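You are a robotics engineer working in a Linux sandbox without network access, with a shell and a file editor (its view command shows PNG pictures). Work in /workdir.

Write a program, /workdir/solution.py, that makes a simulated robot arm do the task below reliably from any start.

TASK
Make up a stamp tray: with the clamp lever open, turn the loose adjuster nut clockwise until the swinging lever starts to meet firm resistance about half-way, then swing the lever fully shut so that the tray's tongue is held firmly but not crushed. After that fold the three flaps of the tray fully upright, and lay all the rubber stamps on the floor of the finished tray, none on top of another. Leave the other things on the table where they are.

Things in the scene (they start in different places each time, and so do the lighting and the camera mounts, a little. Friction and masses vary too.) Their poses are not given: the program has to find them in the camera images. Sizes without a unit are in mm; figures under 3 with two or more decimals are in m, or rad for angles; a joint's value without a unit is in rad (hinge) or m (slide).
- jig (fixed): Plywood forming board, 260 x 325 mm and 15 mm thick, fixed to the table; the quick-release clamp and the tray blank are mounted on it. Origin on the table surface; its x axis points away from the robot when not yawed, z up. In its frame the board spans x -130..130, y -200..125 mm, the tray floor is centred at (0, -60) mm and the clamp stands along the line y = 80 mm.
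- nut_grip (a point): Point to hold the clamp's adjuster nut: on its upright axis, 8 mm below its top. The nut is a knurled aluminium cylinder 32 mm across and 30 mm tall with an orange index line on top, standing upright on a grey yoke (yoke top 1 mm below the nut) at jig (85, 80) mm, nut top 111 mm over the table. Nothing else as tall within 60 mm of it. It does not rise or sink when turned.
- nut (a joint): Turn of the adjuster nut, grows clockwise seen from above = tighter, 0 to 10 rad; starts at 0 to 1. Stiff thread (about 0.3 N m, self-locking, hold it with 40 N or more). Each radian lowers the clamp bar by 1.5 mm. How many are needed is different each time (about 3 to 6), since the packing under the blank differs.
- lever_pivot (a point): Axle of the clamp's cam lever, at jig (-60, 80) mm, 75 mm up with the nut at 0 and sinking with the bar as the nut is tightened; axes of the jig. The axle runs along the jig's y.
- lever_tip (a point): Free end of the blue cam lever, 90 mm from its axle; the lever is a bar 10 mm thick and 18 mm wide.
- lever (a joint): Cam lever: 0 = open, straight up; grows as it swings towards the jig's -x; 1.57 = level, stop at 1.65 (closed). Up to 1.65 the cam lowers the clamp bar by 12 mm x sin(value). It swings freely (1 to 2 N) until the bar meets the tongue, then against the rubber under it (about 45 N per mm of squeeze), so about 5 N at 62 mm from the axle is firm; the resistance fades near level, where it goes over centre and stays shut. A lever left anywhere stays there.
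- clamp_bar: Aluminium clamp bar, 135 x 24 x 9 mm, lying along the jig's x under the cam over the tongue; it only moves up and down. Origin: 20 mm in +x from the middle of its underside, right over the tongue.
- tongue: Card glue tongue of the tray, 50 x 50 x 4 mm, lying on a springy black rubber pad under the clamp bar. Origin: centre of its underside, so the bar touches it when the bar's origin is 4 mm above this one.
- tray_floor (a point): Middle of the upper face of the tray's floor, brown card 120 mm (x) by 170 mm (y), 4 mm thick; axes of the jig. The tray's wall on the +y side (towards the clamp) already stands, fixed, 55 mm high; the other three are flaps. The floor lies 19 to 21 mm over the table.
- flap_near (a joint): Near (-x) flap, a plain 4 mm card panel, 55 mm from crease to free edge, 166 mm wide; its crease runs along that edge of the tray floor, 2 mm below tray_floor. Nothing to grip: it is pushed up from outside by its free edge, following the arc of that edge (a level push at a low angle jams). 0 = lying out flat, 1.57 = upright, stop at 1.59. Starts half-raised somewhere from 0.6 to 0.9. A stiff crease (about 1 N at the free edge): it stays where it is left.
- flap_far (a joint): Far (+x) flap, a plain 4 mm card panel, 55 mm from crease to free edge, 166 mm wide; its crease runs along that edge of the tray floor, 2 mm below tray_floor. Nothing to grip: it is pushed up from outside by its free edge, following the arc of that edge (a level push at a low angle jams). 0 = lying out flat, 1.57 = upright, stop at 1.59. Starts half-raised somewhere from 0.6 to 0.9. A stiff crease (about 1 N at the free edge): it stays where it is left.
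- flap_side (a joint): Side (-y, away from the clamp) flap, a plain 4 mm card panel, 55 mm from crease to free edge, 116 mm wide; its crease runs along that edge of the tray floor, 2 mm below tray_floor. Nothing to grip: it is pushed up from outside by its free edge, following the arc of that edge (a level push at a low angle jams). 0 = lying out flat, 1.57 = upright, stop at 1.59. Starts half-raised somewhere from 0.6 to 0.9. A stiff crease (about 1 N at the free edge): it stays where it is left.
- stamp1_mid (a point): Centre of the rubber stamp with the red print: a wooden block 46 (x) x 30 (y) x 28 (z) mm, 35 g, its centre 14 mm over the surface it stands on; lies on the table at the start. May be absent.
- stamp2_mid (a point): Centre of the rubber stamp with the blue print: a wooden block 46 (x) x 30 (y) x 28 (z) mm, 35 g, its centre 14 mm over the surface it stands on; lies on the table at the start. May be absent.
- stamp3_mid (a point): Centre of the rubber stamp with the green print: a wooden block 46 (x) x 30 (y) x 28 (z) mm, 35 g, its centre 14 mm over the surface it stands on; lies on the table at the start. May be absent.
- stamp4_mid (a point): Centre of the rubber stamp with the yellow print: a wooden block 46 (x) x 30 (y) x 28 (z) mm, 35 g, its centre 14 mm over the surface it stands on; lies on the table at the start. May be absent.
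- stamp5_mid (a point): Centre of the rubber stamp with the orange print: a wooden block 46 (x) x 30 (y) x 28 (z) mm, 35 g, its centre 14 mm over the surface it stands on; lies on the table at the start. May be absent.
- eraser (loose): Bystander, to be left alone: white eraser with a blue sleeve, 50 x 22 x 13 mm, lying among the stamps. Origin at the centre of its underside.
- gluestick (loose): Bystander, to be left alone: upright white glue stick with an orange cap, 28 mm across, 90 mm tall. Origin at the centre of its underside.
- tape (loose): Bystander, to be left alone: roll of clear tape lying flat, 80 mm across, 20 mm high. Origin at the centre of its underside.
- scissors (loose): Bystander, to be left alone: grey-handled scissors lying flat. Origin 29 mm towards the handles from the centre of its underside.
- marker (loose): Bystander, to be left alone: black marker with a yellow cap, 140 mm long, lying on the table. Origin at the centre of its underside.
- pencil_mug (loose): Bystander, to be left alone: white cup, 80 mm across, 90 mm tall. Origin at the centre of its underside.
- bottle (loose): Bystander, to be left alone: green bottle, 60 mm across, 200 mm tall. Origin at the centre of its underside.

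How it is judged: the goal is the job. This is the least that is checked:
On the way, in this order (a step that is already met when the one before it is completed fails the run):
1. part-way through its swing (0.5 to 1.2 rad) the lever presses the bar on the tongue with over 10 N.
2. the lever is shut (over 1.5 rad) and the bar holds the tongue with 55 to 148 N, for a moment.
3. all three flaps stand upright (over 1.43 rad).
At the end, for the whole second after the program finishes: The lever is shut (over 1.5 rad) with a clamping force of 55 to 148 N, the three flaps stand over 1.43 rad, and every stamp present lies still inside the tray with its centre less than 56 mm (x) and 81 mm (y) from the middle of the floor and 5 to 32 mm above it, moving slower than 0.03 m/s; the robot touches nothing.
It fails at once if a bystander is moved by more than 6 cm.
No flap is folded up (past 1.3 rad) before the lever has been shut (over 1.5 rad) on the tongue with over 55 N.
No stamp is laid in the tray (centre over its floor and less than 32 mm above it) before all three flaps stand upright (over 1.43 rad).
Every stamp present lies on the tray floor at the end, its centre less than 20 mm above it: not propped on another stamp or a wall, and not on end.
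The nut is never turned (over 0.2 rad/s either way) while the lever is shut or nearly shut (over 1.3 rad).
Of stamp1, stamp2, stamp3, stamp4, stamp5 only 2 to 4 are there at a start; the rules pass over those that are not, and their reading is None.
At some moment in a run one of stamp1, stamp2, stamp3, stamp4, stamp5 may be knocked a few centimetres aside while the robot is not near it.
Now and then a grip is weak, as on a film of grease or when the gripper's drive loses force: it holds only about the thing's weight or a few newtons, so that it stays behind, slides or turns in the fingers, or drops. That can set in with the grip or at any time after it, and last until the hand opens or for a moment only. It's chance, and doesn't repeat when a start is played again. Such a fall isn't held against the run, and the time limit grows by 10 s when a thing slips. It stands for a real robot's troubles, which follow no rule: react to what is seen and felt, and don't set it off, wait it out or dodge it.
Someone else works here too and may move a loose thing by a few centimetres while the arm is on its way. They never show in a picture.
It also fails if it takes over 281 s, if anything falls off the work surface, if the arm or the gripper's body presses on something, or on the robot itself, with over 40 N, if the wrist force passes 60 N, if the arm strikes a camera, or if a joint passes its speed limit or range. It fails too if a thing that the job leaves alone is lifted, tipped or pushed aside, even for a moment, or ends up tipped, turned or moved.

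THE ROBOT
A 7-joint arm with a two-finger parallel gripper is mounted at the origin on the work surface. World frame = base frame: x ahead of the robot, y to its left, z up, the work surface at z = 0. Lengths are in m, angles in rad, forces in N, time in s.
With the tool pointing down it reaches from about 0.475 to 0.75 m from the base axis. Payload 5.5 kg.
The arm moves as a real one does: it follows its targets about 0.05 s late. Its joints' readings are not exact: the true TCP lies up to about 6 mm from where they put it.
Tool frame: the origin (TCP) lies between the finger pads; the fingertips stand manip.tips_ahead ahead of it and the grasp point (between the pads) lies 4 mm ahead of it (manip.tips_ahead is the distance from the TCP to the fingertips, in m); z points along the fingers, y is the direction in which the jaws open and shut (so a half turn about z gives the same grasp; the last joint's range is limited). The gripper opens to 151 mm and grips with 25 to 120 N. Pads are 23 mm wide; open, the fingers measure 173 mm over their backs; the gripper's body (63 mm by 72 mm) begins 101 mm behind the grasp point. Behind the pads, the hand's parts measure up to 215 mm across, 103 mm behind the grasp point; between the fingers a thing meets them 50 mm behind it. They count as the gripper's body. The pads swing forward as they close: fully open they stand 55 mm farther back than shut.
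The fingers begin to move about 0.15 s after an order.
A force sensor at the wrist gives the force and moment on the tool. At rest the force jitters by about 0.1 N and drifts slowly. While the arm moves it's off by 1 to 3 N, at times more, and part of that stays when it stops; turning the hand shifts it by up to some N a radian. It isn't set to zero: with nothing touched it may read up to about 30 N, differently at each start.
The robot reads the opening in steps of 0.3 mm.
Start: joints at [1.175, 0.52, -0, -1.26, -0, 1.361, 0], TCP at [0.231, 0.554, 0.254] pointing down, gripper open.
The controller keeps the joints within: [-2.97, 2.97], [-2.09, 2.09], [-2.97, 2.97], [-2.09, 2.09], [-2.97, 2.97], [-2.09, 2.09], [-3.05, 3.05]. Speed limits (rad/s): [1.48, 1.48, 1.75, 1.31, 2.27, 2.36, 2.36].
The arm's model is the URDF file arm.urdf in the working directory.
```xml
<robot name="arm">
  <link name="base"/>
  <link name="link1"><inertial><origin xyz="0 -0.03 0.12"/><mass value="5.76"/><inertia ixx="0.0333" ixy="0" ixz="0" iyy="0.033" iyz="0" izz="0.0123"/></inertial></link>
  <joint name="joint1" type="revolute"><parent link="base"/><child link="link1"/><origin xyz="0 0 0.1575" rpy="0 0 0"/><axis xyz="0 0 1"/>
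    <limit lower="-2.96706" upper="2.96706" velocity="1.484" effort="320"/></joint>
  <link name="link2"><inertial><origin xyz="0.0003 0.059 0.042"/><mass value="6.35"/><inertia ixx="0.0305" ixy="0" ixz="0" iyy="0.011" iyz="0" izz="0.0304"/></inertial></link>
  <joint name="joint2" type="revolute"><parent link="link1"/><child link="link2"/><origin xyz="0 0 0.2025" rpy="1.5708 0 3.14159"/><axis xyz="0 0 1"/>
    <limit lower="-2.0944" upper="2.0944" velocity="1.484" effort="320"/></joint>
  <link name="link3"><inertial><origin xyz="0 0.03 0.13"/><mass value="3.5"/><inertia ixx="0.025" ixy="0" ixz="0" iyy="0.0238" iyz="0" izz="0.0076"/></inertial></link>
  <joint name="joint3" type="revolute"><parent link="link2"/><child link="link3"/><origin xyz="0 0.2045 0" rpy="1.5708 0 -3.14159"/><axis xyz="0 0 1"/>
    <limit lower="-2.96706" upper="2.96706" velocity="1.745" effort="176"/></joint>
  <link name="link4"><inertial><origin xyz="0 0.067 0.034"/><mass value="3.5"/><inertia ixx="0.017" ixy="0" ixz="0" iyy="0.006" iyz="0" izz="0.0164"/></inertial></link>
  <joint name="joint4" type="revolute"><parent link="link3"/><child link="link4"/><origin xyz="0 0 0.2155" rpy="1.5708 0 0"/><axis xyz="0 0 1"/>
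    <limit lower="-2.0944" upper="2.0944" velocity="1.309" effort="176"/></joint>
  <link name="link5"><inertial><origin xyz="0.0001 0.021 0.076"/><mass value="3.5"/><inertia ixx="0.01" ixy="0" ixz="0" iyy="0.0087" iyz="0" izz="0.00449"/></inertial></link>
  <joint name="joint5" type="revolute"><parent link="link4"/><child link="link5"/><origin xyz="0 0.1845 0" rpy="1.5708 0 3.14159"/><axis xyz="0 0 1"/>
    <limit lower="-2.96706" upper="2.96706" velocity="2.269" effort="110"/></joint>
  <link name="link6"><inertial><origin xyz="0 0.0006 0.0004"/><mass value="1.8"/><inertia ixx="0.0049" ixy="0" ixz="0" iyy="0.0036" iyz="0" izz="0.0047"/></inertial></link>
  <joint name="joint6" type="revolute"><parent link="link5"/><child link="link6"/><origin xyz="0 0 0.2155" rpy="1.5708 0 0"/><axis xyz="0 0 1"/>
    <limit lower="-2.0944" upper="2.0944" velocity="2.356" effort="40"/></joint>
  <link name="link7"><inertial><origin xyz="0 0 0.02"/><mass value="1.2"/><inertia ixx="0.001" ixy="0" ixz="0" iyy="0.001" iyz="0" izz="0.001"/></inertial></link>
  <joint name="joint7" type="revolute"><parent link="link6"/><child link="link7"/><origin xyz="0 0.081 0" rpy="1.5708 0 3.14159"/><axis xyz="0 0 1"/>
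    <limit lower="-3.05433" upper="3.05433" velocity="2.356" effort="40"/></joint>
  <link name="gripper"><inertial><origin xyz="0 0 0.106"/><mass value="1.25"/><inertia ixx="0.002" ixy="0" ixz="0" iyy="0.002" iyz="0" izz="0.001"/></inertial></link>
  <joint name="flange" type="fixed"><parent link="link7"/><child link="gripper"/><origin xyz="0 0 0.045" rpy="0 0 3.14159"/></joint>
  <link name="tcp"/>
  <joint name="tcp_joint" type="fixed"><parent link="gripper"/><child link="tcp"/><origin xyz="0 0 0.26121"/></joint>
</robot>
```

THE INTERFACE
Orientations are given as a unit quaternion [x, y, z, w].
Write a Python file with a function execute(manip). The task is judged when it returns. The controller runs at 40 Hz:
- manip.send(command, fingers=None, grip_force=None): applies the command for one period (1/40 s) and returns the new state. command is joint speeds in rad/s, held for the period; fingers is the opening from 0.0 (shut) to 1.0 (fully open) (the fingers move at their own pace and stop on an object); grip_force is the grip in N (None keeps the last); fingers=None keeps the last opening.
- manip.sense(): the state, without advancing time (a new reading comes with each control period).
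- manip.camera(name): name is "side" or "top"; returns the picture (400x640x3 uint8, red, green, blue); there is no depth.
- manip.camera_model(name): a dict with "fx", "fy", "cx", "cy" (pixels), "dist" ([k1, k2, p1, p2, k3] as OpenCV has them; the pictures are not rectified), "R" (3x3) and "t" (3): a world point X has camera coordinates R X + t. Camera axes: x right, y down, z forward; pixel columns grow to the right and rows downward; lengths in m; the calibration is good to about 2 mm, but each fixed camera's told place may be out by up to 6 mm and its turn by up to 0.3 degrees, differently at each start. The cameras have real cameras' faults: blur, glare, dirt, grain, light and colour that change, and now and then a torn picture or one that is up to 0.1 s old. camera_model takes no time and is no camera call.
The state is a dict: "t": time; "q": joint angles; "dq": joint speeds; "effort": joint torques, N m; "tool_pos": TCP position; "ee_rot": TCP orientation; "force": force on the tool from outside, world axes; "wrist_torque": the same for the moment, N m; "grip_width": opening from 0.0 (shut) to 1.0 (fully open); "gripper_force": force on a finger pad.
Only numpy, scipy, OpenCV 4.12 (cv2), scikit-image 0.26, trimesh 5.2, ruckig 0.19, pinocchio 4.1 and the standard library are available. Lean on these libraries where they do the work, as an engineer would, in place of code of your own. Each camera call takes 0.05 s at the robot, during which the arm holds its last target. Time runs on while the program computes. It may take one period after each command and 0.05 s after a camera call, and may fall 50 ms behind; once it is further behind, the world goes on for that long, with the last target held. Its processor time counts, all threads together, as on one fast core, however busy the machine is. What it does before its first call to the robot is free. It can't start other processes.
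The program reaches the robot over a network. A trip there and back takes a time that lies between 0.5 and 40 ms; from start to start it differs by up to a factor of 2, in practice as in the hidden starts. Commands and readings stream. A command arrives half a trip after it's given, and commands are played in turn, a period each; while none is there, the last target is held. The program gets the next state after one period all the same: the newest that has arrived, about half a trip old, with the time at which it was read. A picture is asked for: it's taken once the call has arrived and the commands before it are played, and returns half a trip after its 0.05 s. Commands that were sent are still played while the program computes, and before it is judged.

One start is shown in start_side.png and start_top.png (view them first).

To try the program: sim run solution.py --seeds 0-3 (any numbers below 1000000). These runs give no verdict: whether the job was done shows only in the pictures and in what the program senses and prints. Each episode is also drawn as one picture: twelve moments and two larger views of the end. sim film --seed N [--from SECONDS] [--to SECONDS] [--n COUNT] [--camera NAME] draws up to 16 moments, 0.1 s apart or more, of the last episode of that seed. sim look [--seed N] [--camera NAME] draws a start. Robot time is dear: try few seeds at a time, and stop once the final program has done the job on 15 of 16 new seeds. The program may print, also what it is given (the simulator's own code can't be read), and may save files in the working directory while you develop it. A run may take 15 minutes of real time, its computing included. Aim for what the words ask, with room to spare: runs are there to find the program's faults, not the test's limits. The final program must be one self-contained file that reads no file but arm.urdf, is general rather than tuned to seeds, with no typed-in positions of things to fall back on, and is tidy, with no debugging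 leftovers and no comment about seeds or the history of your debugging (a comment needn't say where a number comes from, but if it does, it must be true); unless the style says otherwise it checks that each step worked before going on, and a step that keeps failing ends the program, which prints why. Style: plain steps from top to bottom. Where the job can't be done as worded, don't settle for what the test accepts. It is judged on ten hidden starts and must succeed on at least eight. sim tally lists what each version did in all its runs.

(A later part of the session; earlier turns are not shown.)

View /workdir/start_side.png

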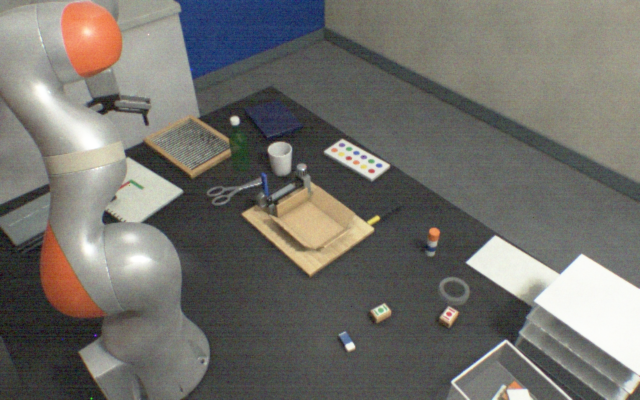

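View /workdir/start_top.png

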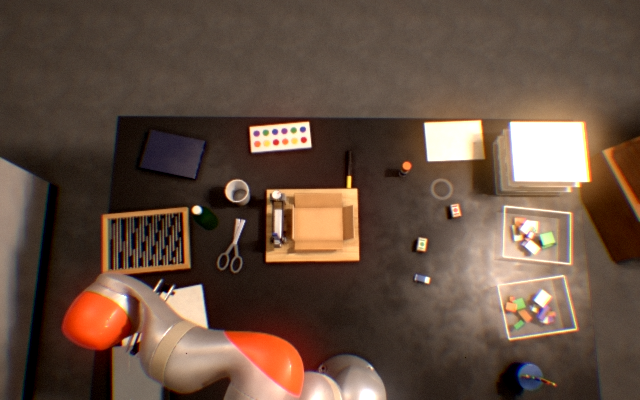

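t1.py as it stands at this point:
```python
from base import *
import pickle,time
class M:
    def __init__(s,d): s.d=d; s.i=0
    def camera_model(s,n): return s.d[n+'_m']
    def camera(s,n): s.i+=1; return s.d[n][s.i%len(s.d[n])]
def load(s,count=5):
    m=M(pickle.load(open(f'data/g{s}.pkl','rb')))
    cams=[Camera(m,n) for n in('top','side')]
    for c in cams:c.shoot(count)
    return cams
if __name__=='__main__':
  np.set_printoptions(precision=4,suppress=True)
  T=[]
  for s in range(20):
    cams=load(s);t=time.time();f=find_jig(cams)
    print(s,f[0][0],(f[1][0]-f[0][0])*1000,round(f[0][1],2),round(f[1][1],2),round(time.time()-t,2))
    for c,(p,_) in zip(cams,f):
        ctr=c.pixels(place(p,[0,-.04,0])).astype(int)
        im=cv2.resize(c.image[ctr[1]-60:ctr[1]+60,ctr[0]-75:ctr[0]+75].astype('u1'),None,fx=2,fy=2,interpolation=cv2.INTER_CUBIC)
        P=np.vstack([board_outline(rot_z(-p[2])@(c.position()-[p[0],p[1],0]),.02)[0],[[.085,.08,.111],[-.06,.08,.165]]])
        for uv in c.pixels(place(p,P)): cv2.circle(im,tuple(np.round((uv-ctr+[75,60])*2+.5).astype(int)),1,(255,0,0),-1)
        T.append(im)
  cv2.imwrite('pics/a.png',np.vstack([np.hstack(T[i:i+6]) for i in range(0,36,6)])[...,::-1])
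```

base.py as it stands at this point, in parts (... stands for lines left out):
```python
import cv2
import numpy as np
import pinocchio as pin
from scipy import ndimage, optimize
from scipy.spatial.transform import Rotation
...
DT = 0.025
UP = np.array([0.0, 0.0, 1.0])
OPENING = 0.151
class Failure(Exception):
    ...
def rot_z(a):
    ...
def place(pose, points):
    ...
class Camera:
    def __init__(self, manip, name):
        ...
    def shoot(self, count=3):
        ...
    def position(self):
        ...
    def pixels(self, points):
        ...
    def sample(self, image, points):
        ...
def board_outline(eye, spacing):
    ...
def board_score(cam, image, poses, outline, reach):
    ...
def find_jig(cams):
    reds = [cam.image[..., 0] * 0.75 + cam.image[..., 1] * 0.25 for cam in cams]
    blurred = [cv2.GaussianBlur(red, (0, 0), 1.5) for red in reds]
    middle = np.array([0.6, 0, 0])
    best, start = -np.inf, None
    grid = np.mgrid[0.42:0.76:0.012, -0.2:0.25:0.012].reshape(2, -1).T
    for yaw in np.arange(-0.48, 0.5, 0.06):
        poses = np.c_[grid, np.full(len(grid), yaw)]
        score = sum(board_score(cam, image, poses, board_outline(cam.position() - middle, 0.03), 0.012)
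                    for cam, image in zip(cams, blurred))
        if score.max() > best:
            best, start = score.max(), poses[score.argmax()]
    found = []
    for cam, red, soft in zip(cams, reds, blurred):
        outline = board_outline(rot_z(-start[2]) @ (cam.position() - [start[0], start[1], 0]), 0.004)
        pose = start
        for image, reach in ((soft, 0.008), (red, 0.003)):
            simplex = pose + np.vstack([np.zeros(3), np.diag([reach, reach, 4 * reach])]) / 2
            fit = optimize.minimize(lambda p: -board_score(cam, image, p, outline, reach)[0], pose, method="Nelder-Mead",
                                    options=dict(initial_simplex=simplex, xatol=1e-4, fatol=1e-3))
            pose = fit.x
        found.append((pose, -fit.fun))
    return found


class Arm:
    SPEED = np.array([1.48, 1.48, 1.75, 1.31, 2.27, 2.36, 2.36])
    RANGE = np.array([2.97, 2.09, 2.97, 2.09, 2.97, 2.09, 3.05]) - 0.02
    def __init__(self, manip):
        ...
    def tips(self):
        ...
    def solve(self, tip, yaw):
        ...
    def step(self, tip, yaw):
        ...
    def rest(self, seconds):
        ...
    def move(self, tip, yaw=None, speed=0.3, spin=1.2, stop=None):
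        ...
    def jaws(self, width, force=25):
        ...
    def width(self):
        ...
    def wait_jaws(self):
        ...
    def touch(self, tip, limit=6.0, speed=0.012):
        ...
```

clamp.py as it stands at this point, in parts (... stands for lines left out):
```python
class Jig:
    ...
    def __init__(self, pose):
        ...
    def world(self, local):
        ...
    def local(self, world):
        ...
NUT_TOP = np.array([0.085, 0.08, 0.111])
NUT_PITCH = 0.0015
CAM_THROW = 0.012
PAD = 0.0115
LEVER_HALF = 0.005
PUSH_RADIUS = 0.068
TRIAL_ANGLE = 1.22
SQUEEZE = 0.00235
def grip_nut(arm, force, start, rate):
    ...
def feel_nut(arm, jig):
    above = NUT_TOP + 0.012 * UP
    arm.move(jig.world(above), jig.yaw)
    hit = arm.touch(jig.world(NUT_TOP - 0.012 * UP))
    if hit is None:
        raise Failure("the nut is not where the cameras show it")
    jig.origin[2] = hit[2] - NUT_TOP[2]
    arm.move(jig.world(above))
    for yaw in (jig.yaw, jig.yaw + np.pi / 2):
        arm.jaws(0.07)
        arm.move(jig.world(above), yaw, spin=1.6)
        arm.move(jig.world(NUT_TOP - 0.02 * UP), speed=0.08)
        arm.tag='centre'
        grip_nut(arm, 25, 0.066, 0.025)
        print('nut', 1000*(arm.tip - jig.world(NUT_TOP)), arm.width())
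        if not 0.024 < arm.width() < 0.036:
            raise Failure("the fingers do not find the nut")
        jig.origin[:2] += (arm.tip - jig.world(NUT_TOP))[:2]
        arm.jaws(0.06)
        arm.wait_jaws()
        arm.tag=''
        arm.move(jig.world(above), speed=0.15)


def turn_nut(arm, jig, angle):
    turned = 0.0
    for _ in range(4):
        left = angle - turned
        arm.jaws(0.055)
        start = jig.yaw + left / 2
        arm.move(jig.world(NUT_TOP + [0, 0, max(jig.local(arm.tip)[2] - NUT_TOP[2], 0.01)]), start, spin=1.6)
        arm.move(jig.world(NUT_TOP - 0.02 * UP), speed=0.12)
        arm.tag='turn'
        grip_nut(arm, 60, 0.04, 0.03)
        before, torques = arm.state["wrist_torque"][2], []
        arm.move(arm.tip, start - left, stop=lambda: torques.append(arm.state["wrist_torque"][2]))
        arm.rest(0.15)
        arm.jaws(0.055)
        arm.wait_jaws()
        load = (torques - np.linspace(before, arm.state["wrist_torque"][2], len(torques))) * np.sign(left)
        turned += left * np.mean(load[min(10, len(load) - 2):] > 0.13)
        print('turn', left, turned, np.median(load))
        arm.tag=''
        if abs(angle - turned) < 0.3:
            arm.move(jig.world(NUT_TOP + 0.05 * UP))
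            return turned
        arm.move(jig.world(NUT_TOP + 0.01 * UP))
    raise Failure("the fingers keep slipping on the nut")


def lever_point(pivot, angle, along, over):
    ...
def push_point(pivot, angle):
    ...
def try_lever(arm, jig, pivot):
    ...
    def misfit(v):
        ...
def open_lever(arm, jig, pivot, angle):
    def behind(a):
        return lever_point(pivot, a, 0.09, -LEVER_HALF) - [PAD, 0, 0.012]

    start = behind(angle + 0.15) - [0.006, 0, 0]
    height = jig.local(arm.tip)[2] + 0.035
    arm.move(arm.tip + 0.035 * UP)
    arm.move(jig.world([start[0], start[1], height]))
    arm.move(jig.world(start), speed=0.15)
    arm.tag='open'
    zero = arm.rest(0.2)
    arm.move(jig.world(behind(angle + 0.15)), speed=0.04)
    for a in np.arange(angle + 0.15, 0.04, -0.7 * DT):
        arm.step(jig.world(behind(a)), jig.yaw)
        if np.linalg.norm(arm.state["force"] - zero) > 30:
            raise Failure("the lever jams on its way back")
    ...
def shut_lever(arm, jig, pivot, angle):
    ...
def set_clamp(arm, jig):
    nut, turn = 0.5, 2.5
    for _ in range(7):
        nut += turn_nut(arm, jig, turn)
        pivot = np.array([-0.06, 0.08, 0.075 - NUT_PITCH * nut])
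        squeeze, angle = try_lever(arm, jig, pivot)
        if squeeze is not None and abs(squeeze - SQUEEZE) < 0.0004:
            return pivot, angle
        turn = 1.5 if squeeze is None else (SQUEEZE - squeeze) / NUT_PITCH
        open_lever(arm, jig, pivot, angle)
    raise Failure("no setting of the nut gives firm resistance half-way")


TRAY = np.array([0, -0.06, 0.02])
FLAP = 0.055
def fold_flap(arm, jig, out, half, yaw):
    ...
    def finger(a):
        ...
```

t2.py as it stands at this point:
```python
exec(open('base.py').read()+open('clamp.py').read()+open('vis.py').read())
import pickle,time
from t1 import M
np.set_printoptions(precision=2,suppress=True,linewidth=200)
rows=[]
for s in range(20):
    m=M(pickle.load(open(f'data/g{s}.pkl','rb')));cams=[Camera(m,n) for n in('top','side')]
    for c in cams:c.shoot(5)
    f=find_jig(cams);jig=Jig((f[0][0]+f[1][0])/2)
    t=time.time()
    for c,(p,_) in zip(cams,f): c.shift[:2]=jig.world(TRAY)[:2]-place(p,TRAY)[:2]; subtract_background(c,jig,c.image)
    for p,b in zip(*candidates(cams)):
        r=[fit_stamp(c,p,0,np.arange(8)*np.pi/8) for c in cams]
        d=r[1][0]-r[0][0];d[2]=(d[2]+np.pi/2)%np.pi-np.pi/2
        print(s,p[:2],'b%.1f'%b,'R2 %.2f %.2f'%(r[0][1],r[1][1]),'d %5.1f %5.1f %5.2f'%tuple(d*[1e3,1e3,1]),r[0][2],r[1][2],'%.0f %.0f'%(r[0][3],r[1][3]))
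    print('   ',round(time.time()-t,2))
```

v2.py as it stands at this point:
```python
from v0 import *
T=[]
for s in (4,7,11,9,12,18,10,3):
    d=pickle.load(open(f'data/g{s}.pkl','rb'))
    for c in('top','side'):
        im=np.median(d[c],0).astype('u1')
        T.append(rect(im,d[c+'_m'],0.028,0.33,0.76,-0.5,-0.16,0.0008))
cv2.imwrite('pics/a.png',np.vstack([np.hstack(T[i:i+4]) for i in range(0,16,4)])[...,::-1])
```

```bash
cd /workdir; cat > solution.py <<'E'
"""Make up a stamp tray: set and shut the clamp, fold the three flaps, lay the stamps in.

The cameras find the jig to about a centimetre. Feeling the nut then ties the jig, and with it both
cameras, to the arm's own coordinates. Units are m, rad, N and s. Hand positions are those of the
tips of the shut fingers.
"""
from collections import namedtuple

import cv2
import numpy as np
import pinocchio as pin
from scipy import ndimage, optimize
from scipy.spatial.transform import Rotation

cv2.setNumThreads(1)

DT = 0.025
UP = np.array([0.0, 0.0, 1.0])

# Gripper
OPENING = 0.151
PAD = 0.012              # half the width of a fingertip
FINGER = 0.011           # thickness of a fingertip
KNUCKLE = 0.032          # how far the links above a fingertip stand out from its pad

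# Clamp and tray, in the jig's frame
BOARD = np.array([[-0.13, -0.2, 0], [0.13, -0.2, 0], [0.13, 0.125, 0], [-0.13, 0.125, 0]])
BOARD_TOP = 0.015
NUT_TOP = np.array([0.085, 0.08, 0.111])
NUT_PITCH = 0.0015       # per radian
PIVOT = np.array([-0.06, 0.08, 0.075])
LEVER_LENGTH = 0.09
LEVER_HALF = 0.005       # half the lever's thickness
CAM_THROW = 0.012
CAM_FRICTION = 0.0035    # friction torque per newton of clamping force
RUBBER = 45e3            # N/m
TRAY = np.array([0.0, -0.06, 0.02])
TRAY_HALF = np.array([0.06, 0.085])
FLAP = 0.055

# Working values
SQUEEZE = 0.00235        # of the rubber when shut: about 105 N, with resistance from 0.93 rad on
PUSH_RADIUS = 0.068
TRIAL_ANGLE = 1.22
GRIP_HEIGHT = 0.011      # of the hand over the surface that a stamp lies on
CARRY_HEIGHT = 0.105

LYING = np.array([0.046, 0.030, 0.028])
ON_END = np.array([0.030, 0.028, 0.046])
SLIM = np.array([0.048, 0.019, 0.015])      # the eraser, or the marker's cap

Fit = namedtuple("Fit", "pose quality contrast warmth")
Stamp = namedtuple("Stamp", "pose size floor quality side_view")


class Failure(Exception):
    """A step did not work and cannot be put right."""


def rot_z(angle):
    c, s = np.cos(angle), np.sin(angle)
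    return np.array([[c, -s, 0], [s, c, 0], [0, 0, 1.0]])


def half_turn(angle):
    """The angle, give or take half turns, that is nearest to zero."""
    return (angle + np.pi / 2) % np.pi - np.pi / 2


class Frame:
    """An upright frame at the pose (x, y, yaw)."""

    def __init__(self, pose):
        self.origin = np.array([pose[0], pose[1], 0.0])
        self.yaw = pose[2]
        self.axes = rot_z(self.yaw)

    def world(self, local):
        return self.origin + np.asarray(local, float) @ self.axes.T

    def local(self, world):
        return (world - self.origin) @ self.axes


# ---------------------------------------------------------------- arm

class Arm:
    """Moves the downward-pointing hand; at yaw 0 its jaws open along the world's y."""

    SPEED = 0.8 * np.array([1.48, 1.48, 1.75, 1.31, 2.27, 2.36, 2.36])
    RANGE = np.array([2.97, 2.09, 2.97, 2.09, 2.97, 2.09, 3.05]) - 0.02

    def __init__(self, manip):
        self.manip = manip
        self.model = pin.buildModelFromUrdf("arm.urdf")
        self.data = self.model.createData()
        self.tcp = self.model.getFrameId("tcp")
        self.state = manip.sense()
        self.q = np.array(self.state["q"])
        self.target = self.position()
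        self.yaw = self.q[0] - self.q[6]
        self.fingers = self.grip = None

    def position(self):
        return self.state["tool_pos"] + self.manip.tips_ahead * Rotation.from_quat(self.state["ee_rot"]).apply(UP)

    def width(self):
        return self.state["grip_width"] * OPENING

    def solve(self, target, yaw):
        """Joint angles for a hand pose. Near the base the hand leans out, to spare the elbow's limit."""
        wrist_to_tips, shoulder_height, least_reach = 0.409, 0.36, 0.43
        radius, rise = np.hypot(target[0], target[1]), target[2] + wrist_to_tips - shoulder_height
        short = max(np.sqrt(max(least_reach ** 2 - rise ** 2, 0)) - radius, 0)
        turn = pin.exp3(np.cross(UP, target) / radius * short / wrist_to_tips) @ rot_z(yaw) @ np.diag([1.0, -1, -1])
        goal = pin.SE3(turn, target - self.manip.tips_ahead * turn[:, 2])
        q, free = self.q.copy(), [0, 1, 3, 4, 5, 6]
        for _ in range(30):
            pin.framesForwardKinematics(self.model, self.data, q)
            error = pin.log6(self.data.oMf[self.tcp].actInv(goal)).vector
            if np.linalg.norm(error) < 1e-6 and np.all(np.abs(q) < self.RANGE):
                return q
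            jacobian = pin.computeFrameJacobian(self.model, self.data, q, self.tcp)
            q[free] += np.linalg.solve(jacobian[:, free], error)
        raise Failure(f"the point {np.round(target, 3)} is out of reach")

    def step(self, target, yaw=None):
        """Go to a nearby pose in one period, or in more if the joints' speed limits ask for it."""
        self.target, self.yaw = np.array(target), self.yaw if yaw is None else yaw
        q = self.solve(self.target, self.yaw)
        periods = int(np.max(np.abs(q - self.q) / (self.SPEED * DT))) + 1
        for _ in range(periods):
            self.state = self.manip.send((q - self.q) / (periods * DT), fingers=self.fingers, grip_force=self.grip)
        self.q = q

    def rest(self, seconds):
        """Hold still and return the settled force."""
        forces = []
        for _ in range(round(seconds / DT)):
            self.step(self.target)
            forces.append(self.state["force"])
        return np.mean(forces[len(forces) // 2:], axis=0)

    def line(self, target, yaw=None, speed=0.3, spin=1.4):
        """Move smoothly along a straight line, yielding after each step."""
        start, start_yaw = self.target, self.yaw
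        way, turn = target - start, 0.0 if yaw is None else yaw - start_yaw
        cruise = max(np.linalg.norm(way) / speed, abs(turn) / spin, DT)
        ramp = np.hanning(int(min(0.35, 0.1 + speed) / DT) + 2)[1:-1]
        progress = np.cumsum(np.convolve(np.ones(int(np.ceil(cruise / DT))), ramp))
        for share in progress / progress[-1]:
            self.step(start + share * way, start_yaw + share * turn)
            yield

    def move(self, target, yaw=None, speed=0.3):
        for _ in self.line(target, yaw, speed):
            pass

    def move_to_height(self, height, speed=0.3):
        self.move(np.r_[self.target[:2], height], speed=speed)

    def touch(self, target, jump, speed=0.012):
        """Creep towards the target. Returns where the force first jumped by so much, or None."""
        way = (target - self.target) / np.linalg.norm(target - self.target)
        pushes = [-self.rest(0.2) @ way] * 16
        for _ in self.line(target, speed=speed):
            pushes.append(-self.state["force"] @ way)
            if pushes[-1] - np.median(pushes[-16:]) > jump:
                return self.position()
        return None

    def jaws(self, width, force=25):
        self.fingers, self.grip = width / OPENING, force

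    def wait_for_jaws(self):
        self.rest(0.25)
        for _ in range(30):
            before = self.width()
            self.rest(0.1)
            if abs(self.width() - before) < 0.0004:
                return


# ---------------------------------------------------------------- cameras and jig

class Camera:
    def __init__(self, manip, name):
        self.manip, self.name = manip, name
        self.model = manip.camera_model(name)
        self.shift = np.zeros(3)     # from the told calibration to the arm's coordinates
        self.image = self.empty_tray = self.background = self.change = None

    def shoot(self):
        """The median of several frames sheds grain and torn pictures."""
        frames = [self.manip.camera(self.name) for _ in range(5)]
        self.image = np.sort(frames, axis=0)[2].astype(np.float32)

    def position(self):
        return self.shift - self.model["R"].T @ self.model["t"]

    def pixels(self, points):
        m = self.model
        p = (points - self.shift) @ m["R"].T + m["t"]
        u, v = p[..., 0] / p[..., 2], p[..., 1] / p[..., 2]
        k1, k2, p1, p2, k3 = m["dist"]
        r = u * u + v * v
        k = 1 + r * (k1 + r * (k2 + r * k3))
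        u, v = u * k + 2 * p1 * u * v + p2 * (r + 2 * u * u), v * k + 2 * p2 * u * v + p1 * (r + 2 * v * v)
        return np.stack([m["fx"] * u + m["cx"], m["fy"] * v + m["cy"]], -1)

    def sample(self, image, points):
        """The image's values where the world points appear."""
        uv = self.pixels(points).astype(np.float32)
        values = cv2.remap(image, uv.reshape(-1, uv.shape[-2], 2), None, cv2.INTER_LINEAR,
                           borderMode=cv2.BORDER_REPLICATE)
        return values.reshape(uv.shape[:-1] + image.shape[2:])


def board_edges(eye, spacing):
    """Points and outward normals on the board's edges that are seen from the eye (jig frame)."""
    points, normals = [], []
    for a, b in zip(BOARD, np.roll(BOARD, -1, 0)):
        length = np.linalg.norm(b - a)
        normal = np.cross(b - a, UP) / length
        line = np.linspace(a, b, int(length / spacing))[1:-1]
        for z in (BOARD_TOP, 0.0) if (eye - a) @ normal > 0 else (BOARD_TOP,):
            points.append(line + z * UP)
            normals.append(np.tile(normal, (len(line), 1)))
    return np.vstack(points), np.vstack(normals)


def board_score(cam, image, places, yaw, edges, reach):
    """For each place of the board, how much brighter the image is just inside its edges than outside."""
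    points, normals = edges
    origins = np.c_[places, np.zeros(len(places))][:, None]
    inner, outer = (cam.sample(image, origins + (points + d * normals) @ rot_z(yaw).T) for d in (-reach, reach))
    return np.mean((inner - outer) / np.sqrt(np.abs(inner - outer) + 8), axis=1)


def find_jig(cams):
    """The jig's pose (x, y, yaw) as each camera has it."""
    sharp = [cam.image @ np.float32([0.75, 0.25, 0]) for cam in cams]
    soft = [cv2.GaussianBlur(image, (0, 0), 1.5) for image in sharp]
    places = np.mgrid[0.42:0.76:0.012, -0.2:0.28:0.012].reshape(2, -1).T
    yaws = np.arange(-0.48, 0.5, 0.06)
    rough = [board_edges(cam.position() - np.r_[places.mean(0), 0], 0.03) for cam in cams]
    scores = np.array([sum(board_score(cam, image, places, yaw, edges, 0.012)
                           for cam, image, edges in zip(cams, soft, rough)) for yaw in yaws])
    i, j = np.unravel_index(scores.argmax(), scores.shape)
    start = np.r_[places[j], yaws[i]]

    poses = []
    for cam, images in zip(cams, zip(soft, sharp)):
        pose, edges = start, board_edges(Frame(start).local(cam.position()), 0.004)
        for image, reach in zip(images, (0.008, 0.003)):
            simplex = pose + np.vstack([np.zeros(3), np.diag([0.5, 0.5, 2.0]) * reach])
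            pose = optimize.minimize(lambda p: -board_score(cam, image, [p[:2]], p[2], edges, reach)[0], pose,
                                     method="Nelder-Mead", options=dict(initial_simplex=simplex, fatol=1e-3)).x
        poses.append(pose)
    return poses


def see_jig(cams):
    for _ in range(4):
        for cam in cams:
            cam.shoot()
        top, side = find_jig(cams)
        if np.all(np.abs(top - side) < [0.03, 0.03, 0.04]):
            return top, side
    raise Failure("the two cameras do not agree on where the jig is")


# ---------------------------------------------------------------- nut

def grip_nut(arm, force, from_width):
    """Close slowly, giving way to the first finger that touches, so that the hand ends up centred."""
    zero = arm.rest(0.3)
    across = rot_z(arm.yaw)[:, 1]
    for width in np.r_[np.arange(from_width, 0.026, -0.025 * DT), np.zeros(24)]:
        arm.jaws(width, force)
        felt = arm.state["force"] - zero
        give = 4e-5 * (felt @ across) * across + 1e-5 * felt[2] * UP
        arm.step(arm.target + np.clip(give, -0.0008, 0.0008))
    if not 0.02 < arm.width() < 0.038:
        raise Failure("the fingers do not find the nut")


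def feel_nut(arm, jig):
    """Correct the jig's origin by touching the nut's top and gripping it from two directions."""
    above = NUT_TOP + 0.012 * UP
    arm.move(jig.world(above))
    top = arm.touch(jig.world(NUT_TOP - 0.012 * UP), jump=6)
    if top is None:
        raise Failure("the nut is not where the cameras show it")
    jig.origin[2] = top[2] - NUT_TOP[2]
    arm.move(jig.world(above))
    for yaw in (jig.yaw, jig.yaw + np.pi / 2):
        arm.jaws(0.074)
        arm.move(jig.world(above), yaw)
        arm.wait_for_jaws()
        arm.move(jig.world(NUT_TOP - 0.02 * UP), speed=0.08)
        grip_nut(arm, 25, 0.07)
        jig.origin[:2] += (arm.target - jig.world(NUT_TOP))[:2]
        arm.jaws(0.06)
        arm.wait_for_jaws()
        arm.move(jig.world(above), speed=0.15)


def turn_nut(arm, jig, angle):
    """Turn the nut clockwise and return how far it went: only while the thread's torque is felt."""
    turned = 0.0
    arm.jaws(0.055)
    arm.move(jig.world(NUT_TOP + 0.06 * UP))
    for _ in range(5):
        left = angle - turned
        arm.move(jig.world(NUT_TOP + 0.01 * UP), jig.yaw + left / 2)
        arm.move(jig.world(NUT_TOP - 0.02 * UP), speed=0.12)
        grip_nut(arm, 60, 0.04)
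        before = arm.state["wrist_torque"][2]
        torques = [arm.state["wrist_torque"][2] for _ in arm.line(arm.target, arm.yaw - left, spin=1.2)]
        arm.rest(0.15)
        arm.jaws(0.055)
        arm.wait_for_jaws()
        load = np.sign(left) * (torques - np.linspace(before, arm.state["wrist_torque"][2], len(torques)))
        turned += left * np.mean(load[10:] > 0.6 * max(np.percentile(load, 90), 0.28))
        arm.move(jig.world(NUT_TOP + 0.01 * UP), speed=0.15)
        if abs(angle - turned) < 0.2:
            arm.move(jig.world(NUT_TOP + 0.06 * UP))
            return turned
        print("the fingers slipped on the nut; gripping it again")
    raise Failure("the fingers keep slipping on the nut")


# ---------------------------------------------------------------- lever

def on_lever(pivot, angle, along, over):
    s, c = np.sin(angle), np.cos(angle)
    return pivot + along * np.array([-s, 0, c]) + over * np.array([c, 0, s])


def pushing(pivot, angle):
    """Where the hand is when the edge of its fingertips has pushed the lever to the angle."""
    return on_lever(pivot, angle, PUSH_RADIUS, LEVER_HALF) + [PAD, 0, 0]


def fit_squeeze(angles, forces):
    """How far the shut lever will squeeze the rubber, from the force it took to swing it."""
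    def misfit(guess):
        squeeze, scale, free = guess
        clamping = RUBBER * np.maximum(0, squeeze - CAM_THROW * (1 - np.sin(angles)))
        resistance = clamping * (CAM_THROW * np.cos(angles) + CAM_FRICTION) / PUSH_RADIUS
        return np.r_[free + scale * resistance - forces, 10 * (scale - 0.9)]

    fits = [optimize.least_squares(misfit, [start, 0.9, 1.5], x_scale=[0.001, 1, 1]) for start in (0.001, 0.003, 0.005)]
    return min(fits, key=lambda fit: fit.cost).x[0]


def try_lever(arm, jig, pivot):
    """Swing the lever part-way. Returns the angle reached and the squeeze, None if it swung freely."""
    angle = -0.15
    arm.jaws(0)
    arm.move(jig.world(pushing(pivot, angle) + [0.008, 0, 0.015]), jig.yaw)
    arm.move(jig.world(pushing(pivot, angle)), speed=0.1)
    zero = arm.rest(0.3)
    angles, forces = [], []
    while angle < TRIAL_ANGLE and (angle < 0.4 or np.mean(forces[-4:]) < 15):
        angle += DT * np.interp(angle, [-0.15, 0.0, 0.35, 0.55], [0.2, 0.6, 0.6, 0.3])
        arm.step(jig.world(pushing(pivot, angle)))
        x, _, z = jig.local(arm.position()) - pivot - [PAD, 0, 0]
        fx, _, fz = (arm.state["force"] - zero) @ jig.axes
        if angle > 0.3:
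            angles.append(np.arctan2(-x, z) + np.arcsin(LEVER_HALF / np.hypot(x, z)))
            forces.append((fx * z - fz * x) / PUSH_RADIUS)

    # The sensor is at its best at rest: compare the force on the lever with that just off it.
    pressed = arm.rest(0.3)
    arm.move(jig.world(pushing(pivot, angle - 0.06)), speed=0.03)
    resistance = (pressed - arm.rest(0.3)) @ jig.axes @ [np.cos(angle), 0, np.sin(angle)]
    return angle, fit_squeeze(np.array(angles), np.array(forces)) if resistance > 3.2 else None


def open_lever(arm, jig, pivot, angle):
    """Go round the lever's free end and lift it back upright along its arc."""
    def behind(a):
        return jig.world(on_lever(pivot, a, LEVER_LENGTH, -LEVER_HALF) - [PAD, 0, 0.012])

    angle += 0.15
    start = behind(angle) - 0.007 * jig.axes[:, 0]
    arm.move(arm.target + 0.035 * UP)
    arm.move(np.r_[start[:2], arm.target[2]])
    arm.move(start, speed=0.15)
    zero = arm.rest(0.2)
    arm.move(behind(angle), speed=0.03)
    for a in np.arange(angle, 0.04, -0.7 * DT):
        arm.step(behind(a))
        if np.linalg.norm(arm.state["force"] - zero) > 30:
            raise Failure("the lever jams on its way back")
    arm.rest(0.1)
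    arm.move(arm.target + jig.axes @ [-0.008, 0, 0.035])


def adjust_nut(arm, jig):
    """Turn the nut and try the lever by turns. Returns the lever's pivot and the angle it is left at."""
    nut, turn = 0.5, 2.5     # the middle of the nut's starting range, and the least turn it is likely to need
    for _ in range(8):
        nut += turn_nut(arm, jig, turn)
        pivot = PIVOT - NUT_PITCH * nut * UP
        angle, squeeze = try_lever(arm, jig, pivot)
        if squeeze is None:
            print(f"nut at about {nut:.1f} rad: the lever swings freely")
            turn = 1.4
        else:
            print(f"nut at about {nut:.1f} rad: resistance from {np.arcsin(1 - squeeze / CAM_THROW):.2f} rad on, "
                  f"for about {RUBBER * squeeze:.0f} N when shut")
            if abs(squeeze - SQUEEZE) < 0.00035:
                return pivot, angle
            turn = (SQUEEZE - squeeze) / NUT_PITCH
        open_lever(arm, jig, pivot, angle)
        if not 0 < nut + turn < 9:
            break
    raise Failure("no setting of the nut gives firm resistance half-way")


def shut_lever(arm, jig, pivot, angle):
    """Swing the lever on over centre and press it down until its stop is felt, just below level."""
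    for a in np.arange(angle - 0.06, 1.53, 0.3 * DT):
        arm.step(jig.world(pushing(pivot, a)))
    for _ in range(3):
        stop = arm.touch(jig.world(pushing(pivot, 1.53) - 0.015 * UP), jump=7)
        if stop is None:
            break
        height = (jig.local(stop) - pivot)[2]
        if height < LEVER_HALF:
            print(f"lever shut, its stop felt {1000 * height:.1f} mm above the axle")
            arm.move(arm.target + 0.04 * UP)
            return
    raise Failure("the lever does not come to its stop")


# ---------------------------------------------------------------- flaps

def fold_flap(arm, jig, name, outward, yaw):
    """Push a flap up by its free edge, then on to its stop. Returns how far out of place that is felt."""
    crease = jig.world(TRAY + np.r_[TRAY_HALF * outward, -0.002])
    out = jig.axes[:, :2] @ outward

    def finger(a):
        # The finger rises a little faster than the edge, so that friction lifts the flap instead of jamming it.
        depth = np.interp(a, [0.55, 1.3], [0.021, 0.012])
        return crease + (FLAP * np.cos(a) + 0.002 * np.sin(a) + PAD) * out + (FLAP * np.sin(a) - depth) * UP

    start = finger(0.55) + 0.007 * out
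    for _ in range(3):
        arm.move(np.r_[start[:2], arm.target[2]], yaw)
        arm.move(start, speed=0.12)
        zero = arm.rest(0.2)
        arm.move(finger(0.55), speed=0.04)
        for a in np.arange(0.55, 1.42, 0.6 * DT):
            arm.step(finger(a))
            if np.linalg.norm(arm.state["force"] - zero) > 20:
                stop = None
                break
        else:
            stop = arm.touch(arm.target - 0.018 * out, jump=5)
        arm.move(arm.target + 0.008 * out, speed=0.1)
        arm.move_to_height(jig.origin[2] + CARRY_HEIGHT)
        if stop is not None:
            offset = (stop - crease) @ out - PAD - 0.001
            if abs(offset) < 0.0055:
                print(f"{name} flap upright, its stop felt {1000 * offset:+.1f} mm from where expected")
                return offset
    raise Failure(f"the {name} flap does not come upright")


# ---------------------------------------------------------------- seeing the stamps

def subtract_background(cam, jig):
    """Note what differs from the plain table and, on the jig, from the picture of the empty tray."""
    corners = [BOARD * 1.04, BOARD * 1.04 + BOARD_TOP * UP,
               [TRAY + [x, y, FLAP] for x in (-0.068, 0.068) for y in (-0.093, 0.093)]]
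    hull = cv2.convexHull(cam.pixels(jig.world(np.vstack(corners))).round().astype(np.int32))
    on_jig = cv2.fillConvexPoly(np.zeros(cam.image.shape[:2], np.uint8), hull, 1) > 0
    table = cam.image.copy()
    table[on_jig] = np.median(cam.image[cv2.dilate(np.uint8(on_jig), np.ones((21, 21))) > on_jig], axis=0)
    cam.background = cv2.medianBlur(table.astype(np.uint8), 41).astype(np.float32)
    for channel in range(3):
        then, now = cam.empty_tray[on_jig, channel], cam.image[on_jig, channel]
        cam.background[on_jig, channel] = np.polyval(np.polyfit(then, now, 1), then)
    change = cam.image - cam.background
    cam.change = np.where((change > 0) | on_jig[..., None], change, 0.25 * change)     # plays shadows down


def draw_box(points, pose, size, slant):
    """Soft masks of a stamp's top, its two visible sides and its print, and of its whole outline.

    The points lie in the plane of the top; the foot appears shifted by slant times the height.
    """
    blur = 0.0025

    def inside(distance):
        return 0.5 + 0.5 * np.tanh(distance / blur)

    turn = rot_z(pose[2])[:2, :2]
    u, v = ((points - pose[:2]) @ turn).T
    du, dv = slant * size[2] @ turn
    a, b, length = size[0] / 2, size[1] / 2, np.hypot(du, dv)
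    across = (u * dv - v * du) / length
    top = inside(a - abs(u)) * inside(b - abs(v))
    whole = (inside(a + abs(du) / 2 - abs(u - du / 2)) * inside(b + abs(dv) / 2 - abs(v - dv / 2))
             * inside((a * abs(dv) + b * abs(du)) / length + blur - abs(across)))
    first = inside(across - (a * np.sign(du) * dv - b * np.sign(dv) * du) / length)
    dot = inside(0.007 - np.hypot(u, v))
    bars = inside(0.002 - abs(abs(u) - 0.014)) * inside(0.009 - abs(v))
    return np.c_[top, (whole - top) * first, (whole - top) * (1 - first), dot, bars], whole


def fit_box(cam, place, floor, size):
    """Fit a box of free colours to what one camera shows around the place."""
    eye = cam.position() - np.r_[place, floor]
    slant = eye[:2] / eye[2]
    offsets = np.mgrid[-0.044:0.045:0.00275, -0.044:0.045:0.00275].reshape(2, -1).T
    points = place + slant * size[2] / 2 + offsets[np.hypot(*offsets.T) < 0.044]
    on_plane = np.c_[points, np.full(len(points), floor + size[2])]
    seen = cam.sample(cam.change, on_plane)
    seen = np.c_[seen, 1.5 * (seen[:, 0] - seen[:, 2])]
    seen -= seen.mean(0)

    def misfit(pose):
        parts = draw_box(points, pose, size, slant)[0]
        parts -= parts.mean(0)
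        colours = np.linalg.solve(parts.T @ parts + 0.3 * np.eye(5), parts.T @ seen)
        return (parts @ colours - seen).ravel()

    start = min((np.r_[place, yaw] for yaw in np.arange(8) * np.pi / 8), key=lambda pose: np.sum(misfit(pose) ** 2))
    fit = optimize.least_squares(misfit, start, x_scale=[0.003, 0.003, 0.15], max_nfev=12, ftol=2e-3)
    tint = np.log((cam.sample(cam.image, on_plane) + 10) / (np.abs(cam.sample(cam.background, on_plane)) + 10))
    whole = draw_box(points, fit.x, size, slant)[1]
    return Fit(pose=fit.x, quality=1 - (2 * fit.cost + seen.size) / (np.sum(seen ** 2) + seen.size),
               contrast=np.sqrt(np.mean(seen ** 2)),
               warmth=np.percentile((tint[:, 0] - tint[:, 2])[whole >= 0.6 * whole.max()], 80))


def fit_stamp(cams, place, floor, size):
    """Merge both cameras' fits. A washed-out view counts for little; clear views that disagree count against."""
    top, side = fits = [fit_box(cam, place, floor, size) for cam in cams]
    clear = np.array([min(fit.contrast / 20, 1) ** 2 for fit in fits]) + 1e-3
    quality = np.array([fit.quality for fit in fits])
    weight = clear / (1.1 - quality) ** 2
    apart = np.r_[side.pose[:2] - top.pose[:2], half_turn(side.pose[2] - top.pose[2])]
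    doubt = clear.min() * 20 * max(np.hypot(*apart[:2]) - 0.006, 0)
    return Stamp(top.pose + apart * weight[1] / weight.sum(), size, floor, clear @ quality / clear.sum() - doubt, side)


def blobs(cams, grid, least):
    """The places on the grid where something of about a stamp's size stands out, strongest first."""
    maps = [np.abs(cam.sample(cam.change, grid)).max(-1) for cam in cams]
    strength = sum(cv2.GaussianBlur(m, (0, 0), 3.5) / (cv2.GaussianBlur(m, (0, 0), 12) + 5) for m in maps)
    peaks = (strength == ndimage.maximum_filter(strength, 11)) & (strength > least)
    return grid[peaks][np.argsort(-strength[peaks])]


def grid_over(x_range, y_range, height):
    x, y = np.meshgrid(np.arange(*x_range, 0.003), np.arange(*y_range, 0.003))
    return np.dstack([x, y, np.full_like(x, height)])


def over_board(jig, points, margin=0.0):
    local = jig.local(points)[..., :2]
    return np.all((local > BOARD[0, :2] - margin) & (local < BOARD[2, :2] + margin), axis=-1)


def stamps_on_table(cams, jig):
    """Things within reach that have a stamp's shape in both views and are the colour of wood."""
    floor, found = jig.origin[2], []
    for place in blobs(cams, grid_over((0.26, 0.8), (-0.56, 0.3), floor + 0.018), least=3.0):
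        if over_board(jig, place) or not 0.35 < np.hypot(*place[:2]) < 0.8:
            continue
        best = max((fit_stamp(cams, place[:2], floor, size) for size in (LYING, ON_END, SLIM)), key=lambda s: s.quality)
        wooden = best.side_view.warmth > 0.17 or (best.side_view.contrast < 10 and best.quality > 0.8)
        if best.size is not SLIM and best.quality > 0.7 and wooden:
            found.append(best)
    return found


def look(arm, cams, jig):
    """Stand the arm beyond the clamp, where it hides neither tray nor stamps, and take pictures."""
    arm.move_to_height(max(arm.target[2], 0.15))
    arm.move(jig.world([-0.15, 0.2, 0.25]), jig.yaw + 0.5, speed=0.45)
    arm.rest(0.2)
    for cam in cams:
        cam.shoot()
        if cam.empty_tray is None:
            cam.empty_tray = cam.image
        subtract_background(cam, jig)


# ---------------------------------------------------------------- moving the stamps

def solid(cams, jig, points):
    """From 0 to 1, how sure it is that something stands at the points: seen by both cameras, or a tray wall."""
    seen = []
    for cam in cams:
        level = cam.sample(cam.background, points).mean(-1)
        excess = cam.sample(cam.change, points).max(-1) / (5 + 0.12 * np.minimum(level, 255 - level))
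        seen.append(np.where(level > 245, 1, np.clip(excess - 0.5, 0, 1)))
    local = jig.local(points) - TRAY
    wall = (np.abs(np.max(np.abs(local[..., :2]) - TRAY_HALF, axis=-1)) < 0.004) & (local[..., 2] < FLAP)
    return np.maximum(np.min(seen, axis=0), wall)


Grasp = namedtuple("Grasp", "cost stamp point yaw width breadth")


def plan_grasp(cams, jig, stamp):
    """The grip with the most room for the fingers; end to end by choice, as the stamp then cannot swing on end."""
    def patch(frame, near, far, half):
        x, y = np.meshgrid(np.linspace(-half, half, 9), np.linspace(near, far, 8))
        return frame.world(np.dstack([np.r_[x, x], np.r_[y, -y], np.zeros((16, 9))]))

    options = []
    for turn, width, breadth, cost in ((np.pi / 2, *stamp.size[:2], 0.0), (0.0, *stamp.size[1::-1], 0.03)):
        hand = Frame(stamp.pose + [0, 0, turn])
        pad = width / 2 + 0.008
        tips = patch(hand, pad, pad + FINGER + 0.005, PAD + 0.005)
        links = patch(hand, pad, pad + KNUCKLE + 0.005, PAD + 0.012)
        cost += np.mean(solid(cams, jig, tips + (stamp.floor + 0.015) * UP))
        cost += np.mean(np.min([solid(cams, jig, links + (stamp.floor + z) * UP) for z in (0.02, 0.055, 0.075)], axis=0))
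        point = hand.origin + (stamp.floor + GRIP_HEIGHT + stamp.size[2] - LYING[2]) * UP
        bearing = np.arctan2(point[1], point[0])
        options.append(Grasp(cost, stamp, point, bearing + half_turn(hand.yaw - bearing), width, breadth))
    return min(options, key=lambda grasp: grasp.cost)


def still_there(side, jig, stamp):
    """A last look from the side, under the waiting hand."""
    side.shoot()
    subtract_background(side, jig)
    then, now = stamp.side_view, fit_box(side, stamp.pose[:2], stamp.floor, stamp.size)
    if then.quality < 0.5:
        return True
    return (np.hypot(*(now.pose - then.pose)[:2]) < 0.004 and abs(half_turn(now.pose[2] - then.pose[2])) < 0.2
            and now.quality > 0.6 * then.quality)


def holding(arm, grasp):
    return arm.width() > 0.024


def pick_up(arm, side, jig, grasp):
    """Returns whether the stamp is in the hand at carrying height."""
    arm.jaws(grasp.width + 0.016)
    arm.move(np.r_[grasp.point[:2], 0.14], grasp.yaw, speed=0.45)
    arm.rest(0.2)
    if not still_there(side, jig, grasp.stamp):
        print("the stamp has moved; looking again")
        return False
    arm.move(grasp.point + 0.022 * UP, speed=0.2)
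    if arm.touch(grasp.point, jump=5, speed=0.02) is not None:
        print("a finger came down on something; looking again")
        return False
    for _ in range(3):
        arm.jaws(0, 40)
        arm.wait_for_jaws()
        if not -0.005 < arm.width() - grasp.width < 0.002:
            break
        arm.move(grasp.point + 0.004 * UP, speed=0.03)
        arm.rest(0.15)
        if arm.state["gripper_force"] > 20:
            arm.move_to_height(jig.origin[2] + CARRY_HEIGHT, speed=0.15)
            if holding(arm, grasp):
                return True
            print("the stamp slipped out as it was lifted")
            return False
        print("the grip is weak; taking it again")
        arm.move(grasp.point, speed=0.03)
        arm.jaws(grasp.width + 0.016)
        arm.wait_for_jaws()
    print(f"no good grip on the stamp ({1000 * arm.width():.0f} mm); looking again")
    arm.jaws(grasp.width + 0.016)
    arm.wait_for_jaws()
    return False


SLOTS = np.array([[0.027, 0.034], [-0.027, 0.034], [0.027, -0.034], [-0.027, -0.034]])


def lay_in_tray(arm, jig, tray, grasp, laid):
    slot = SLOTS[len(laid)]
    floor = tray.world(np.r_[slot, 0])
    for _ in arm.line(np.r_[floor[:2], arm.target[2]], arm.yaw + half_turn(tray.yaw - arm.yaw), speed=0.25):
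        if not holding(arm, grasp):
            print("the stamp dropped on the way")
            return False
    down = arm.touch(floor + (GRIP_HEIGHT - 0.004) * UP, jump=4, speed=0.025)
    print('down', None if down is None else 1000 * (down - floor)[2], arm.width())
    if down is not None:
        arm.move(down + 0.0005 * UP, speed=0.02)
    arm.jaws(grasp.width + 0.006)
    arm.wait_for_jaws()
    arm.move_to_height(0.12, speed=0.12)
    laid.append(slot)
    return True


def lay_stamps(arm, cams, jig, tray):
    laid = []
    for _ in range(12):
        look(arm, cams, jig)
        loose = stamps_on_table(cams, jig)
        print([(np.round(s.pose, 3), round(s.quality, 2)) for s in loose], arm.state['t'])
        if not loose:
            return
        grasp = min((plan_grasp(cams, jig, stamp) for stamp in loose), key=lambda g: g.cost)
        print('grasp', grasp.cost, grasp.width)
        if pick_up(arm, cams[1], jig, grasp):
            lay_in_tray(arm, jig, tray, grasp, laid)


# ---------------------------------------------------------------- the job

def make_up_tray(arm, cams):
    # 1. Find the jig: by sight, then by touch.
    views = see_jig(cams)
    jig = Frame(np.mean(views, axis=0))
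    arm.jaws(0)
    arm.move_to_height(0.28)
    arm.move(jig.world(NUT_TOP + 0.15 * UP), jig.yaw)
    feel_nut(arm, jig)

    # 2. Set the nut and shut the lever.
    pivot, angle = adjust_nut(arm, jig)
    shut_lever(arm, jig, pivot, angle)

    # 3. Fold the flaps. Their stops show exactly where the tray is, which also corrects the cameras.
    near = fold_flap(arm, jig, "near", [-1, 0], jig.yaw)
    far = fold_flap(arm, jig, "far", [1, 0], jig.yaw)
    side = fold_flap(arm, jig, "side", [0, -1], jig.yaw - np.pi / 2)
    jig.origin = jig.world([(far - near) / 2, (far + near) / 2 - side, 0])
    tray = Frame([0, 0, jig.yaw])
    tray.origin = jig.world(TRAY)
    for cam, view in zip(cams, views):
        cam.shift = tray.origin - Frame(view).world(TRAY)

    # 4. Lay the stamps in.
    lay_stamps(arm, cams, jig, tray)


def execute(manip):
    arm = Arm(manip)
    cams = [Camera(manip, "top"), Camera(manip, "side")]
    try:
        make_up_tray(arm, cams)
        print("the tray is made up")
    except Failure as reason:
        print(f"stopped: {reason}")
E
cat > harness.py <<'E'

import pickle, sys, time as _time
_execute = execute
def execute(manip):
    log, looks = [], []
    step, sub = Arm.step, subtract_background
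    def _step(self, target, yaw=None):
        step(self, target, yaw); s = self.state
        f = sys._getframe(1)
        while f.f_code.co_name in ('line','move','rest','touch','wait_for_jaws','move_to_height','<listcomp>','grip_nut'): f = f.f_back
        log.append((f.f_code.co_name, np.r_[s['t'], self.target, self.yaw, s['tool_pos'], s['force'], s['wrist_torque'], s['grip_width']*OPENING, s['gripper_force']]))
    def _sub(cam, jig):
        sub(cam, jig)
        looks.append(dict(t=log[-1][1][0], by=sys._getframe(1).f_code.co_name, name=cam.name, image=cam.image.astype('u1'), model=cam.model, shift=cam.shift, origin=jig.origin, yaw=jig.yaw))
    Arm.step = _step; globals()['subtract_background'] = _sub
    try: _execute(manip)
    finally:
        name = 'data/r_%08x.pkl' % (_time.time_ns()//1000 % 2**32)
        pickle.dump((log, looks), open(name, 'wb')); print(name)
E
cat > t3.py <<'E'
from solution import *
import pickle,time
from t1 import M
np.set_printoptions(precision=2,suppress=True,linewidth=200)
for s in range(20):
    m=M(pickle.load(open(f'data/g{s}.pkl','rb')));cams=[Camera(m,n) for n in('top','side')]
    f=see_jig(cams);jig=Frame(np.mean(f,0));t=time.time()
    for c,p in zip(cams,f): c.shift=jig.world(TRAY)-Frame(p).world(TRAY);c.empty_tray=c.image; subtract_background(c,jig)
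    S=stamps_on_table(cams,jig);G=[plan_grasp(cams,jig,x) for x in S]
    rej=[]
    for p in blobs(cams, grid_over((0.26, 0.8), (-0.56, 0.3), 0.018),3.0):
        if all(np.hypot(*(p[:2]-x.pose[:2]))>.02 for x in S) and np.hypot(*p[:2])<.8:
            F=[fit_stamp(cams,p[:2],0,z) for z in(LYING,ON_END,SLIM)];rej.append((max(F[0].quality,F[1].quality),F[2].quality,F[0].side_view.warmth,*p[:2]))
    print(s,len(S),' '.join('%.2f/%.2f/%d:%.2f'%(x.quality,x.side_view.warmth,g.width*1000,g.cost) for x,g in zip(S,G)),'| rej',*[np.array(r) for r in sorted(rej)[-2:]])
E
OMP_NUM_THREADS=1 python t3.py
```

```text
0 2 0.91/0.52/46:0.00 0.89/0.58/46:0.01 | rej [0.81 0.72 0.16 0.72 0.24] [0.83 0.86 0.09 0.53 0.26]
1 2 0.89/0.40/46:0.00 0.90/0.43/46:0.01 | rej [ 0.72  0.95  0.7   0.71 -0.02] [0.75 0.79 0.02 0.52 0.3 ]
2 2 0.95/0.55/46:0.00 0.91/0.48/46:0.03 | rej [0.73 0.76 0.05 0.53 0.26] [0.78 0.71 0.11 0.71 0.26]
3 2 0.93/0.44/46:0.02 0.88/0.40/46:0.03 | rej [ 0.65  0.9   0.61  0.72 -0.02] [0.8  0.71 0.02 0.68 0.26]
4 4 0.92/0.51/46:0.00 0.90/0.42/46:0.00 0.89/0.45/46:0.00 0.89/0.46/46:0.00 | rej [0.71 0.96 0.65 0.71 0.  ] [0.84 0.74 0.08 0.72 0.26]
5 2 0.89/0.43/46:0.00 0.90/0.47/46:0.00 | rej [0.73 0.77 0.04 0.53 0.3 ] [0.77 0.73 0.15 0.72 0.3 ]
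6 3 0.93/0.47/46:0.00 0.91/0.46/46:0.00 0.92/0.48/46:0.00 | rej [0.6  0.66 0.04 0.52 0.26] [0.68 0.95 0.72 0.72 0.01]
7 3 0.91/0.43/46:0.00 0.80/0.41/46:0.00 0.81/0.55/30:0.02 | rej [0.66 0.92 0.43 0.72 0.03] [0.83 0.8  0.11 0.71 0.3 ]
8 4 0.92/0.45/46:0.00 0.92/0.44/46:0.01 0.92/0.44/46:0.00 0.89/0.44/46:0.00 | rej [ 0.64  0.53  0.88  0.77 -0.15] [ 0.72  0.89  0.59  0.72 -0.02]
9 2 0.85/0.39/46:0.00 0.84/0.44/46:0.00 | rej [0.71 0.58 0.11 0.67 0.26] [0.74 0.77 0.06 0.49 0.23]
10 3 0.94/0.39/46:0.03 0.93/0.41/46:0.00 0.92/0.38/46:0.00 | rej [0.76 0.8  0.06 0.54 0.25] [0.83 0.79 0.14 0.72 0.24]
11 5 0.87/0.44/46:0.00 0.86/0.42/46:0.00 0.86/0.29/46:0.00 0.89/0.34/46:0.00 0.73/0.69/28:0.03 | rej [0.66 0.92 0.51 0.71 0.05] [0.78 0.64 0.08 0.7  0.26]
12 4 0.86/0.47/46:0.00 0.91/0.44/46:0.00 0.89/0.45/46:0.00 0.86/0.93/30:0.03 | rej [ 0.75  0.96  0.69  0.72 -0.02] [0.83 0.74 0.1  0.69 0.3 ]
13 4 0.96/0.53/46:0.00 0.92/0.50/46:0.00 0.71/0.86/30:0.00 0.73/0.92/30:0.03 | rej [0.8  0.72 0.09 0.72 0.3 ] [0.83 0.84 0.07 0.53 0.3 ]
14 3 0.90/0.44/46:0.00 0.87/0.34/46:0.00 0.78/0.84/30:0.03 | rej [ 0.73  0.95  0.63  0.72 -0.03] [0.81 0.77 0.06 0.73 0.28]
15 3 0.92/0.51/46:0.00 0.92/0.49/46:0.00 0.78/0.36/46:0.00 | rej [0.64 0.49 0.11 0.54 0.3 ] [0.69 0.95 0.61 0.72 0.04]
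16 4 0.89/0.40/46:0.00 0.90/0.34/46:0.00 0.91/0.42/46:0.00 0.90/0.42/46:0.00 | rej [ 0.69  0.96  0.61  0.71 -0.02] [0.78 0.68 0.09 0.71 0.27]
17 4 0.93/0.48/46:0.00 0.90/0.38/46:0.00 0.93/0.47/46:0.00 0.91/0.44/46:0.00 | rej [0.79 0.73 0.11 0.72 0.26] [0.81 0.85 0.01 0.53 0.24]
18 4 0.87/0.39/46:0.00 0.90/0.30/46:0.00 0.90/0.41/46:0.00 0.85/0.35/46:0.00 | rej [0.67 0.95 0.56 0.72 0.04] [0.85 0.74 0.15 0.71 0.3 ]
19 4 0.94/0.43/46:0.00 0.88/0.49/46:0.00 0.90/0.39/46:0.00 0.86/0.42/46:0.00 | rej [ 0.75  0.96  0.71  0.72 -0.02] [0.86 0.83 0.08 0.71 0.3 ]
```

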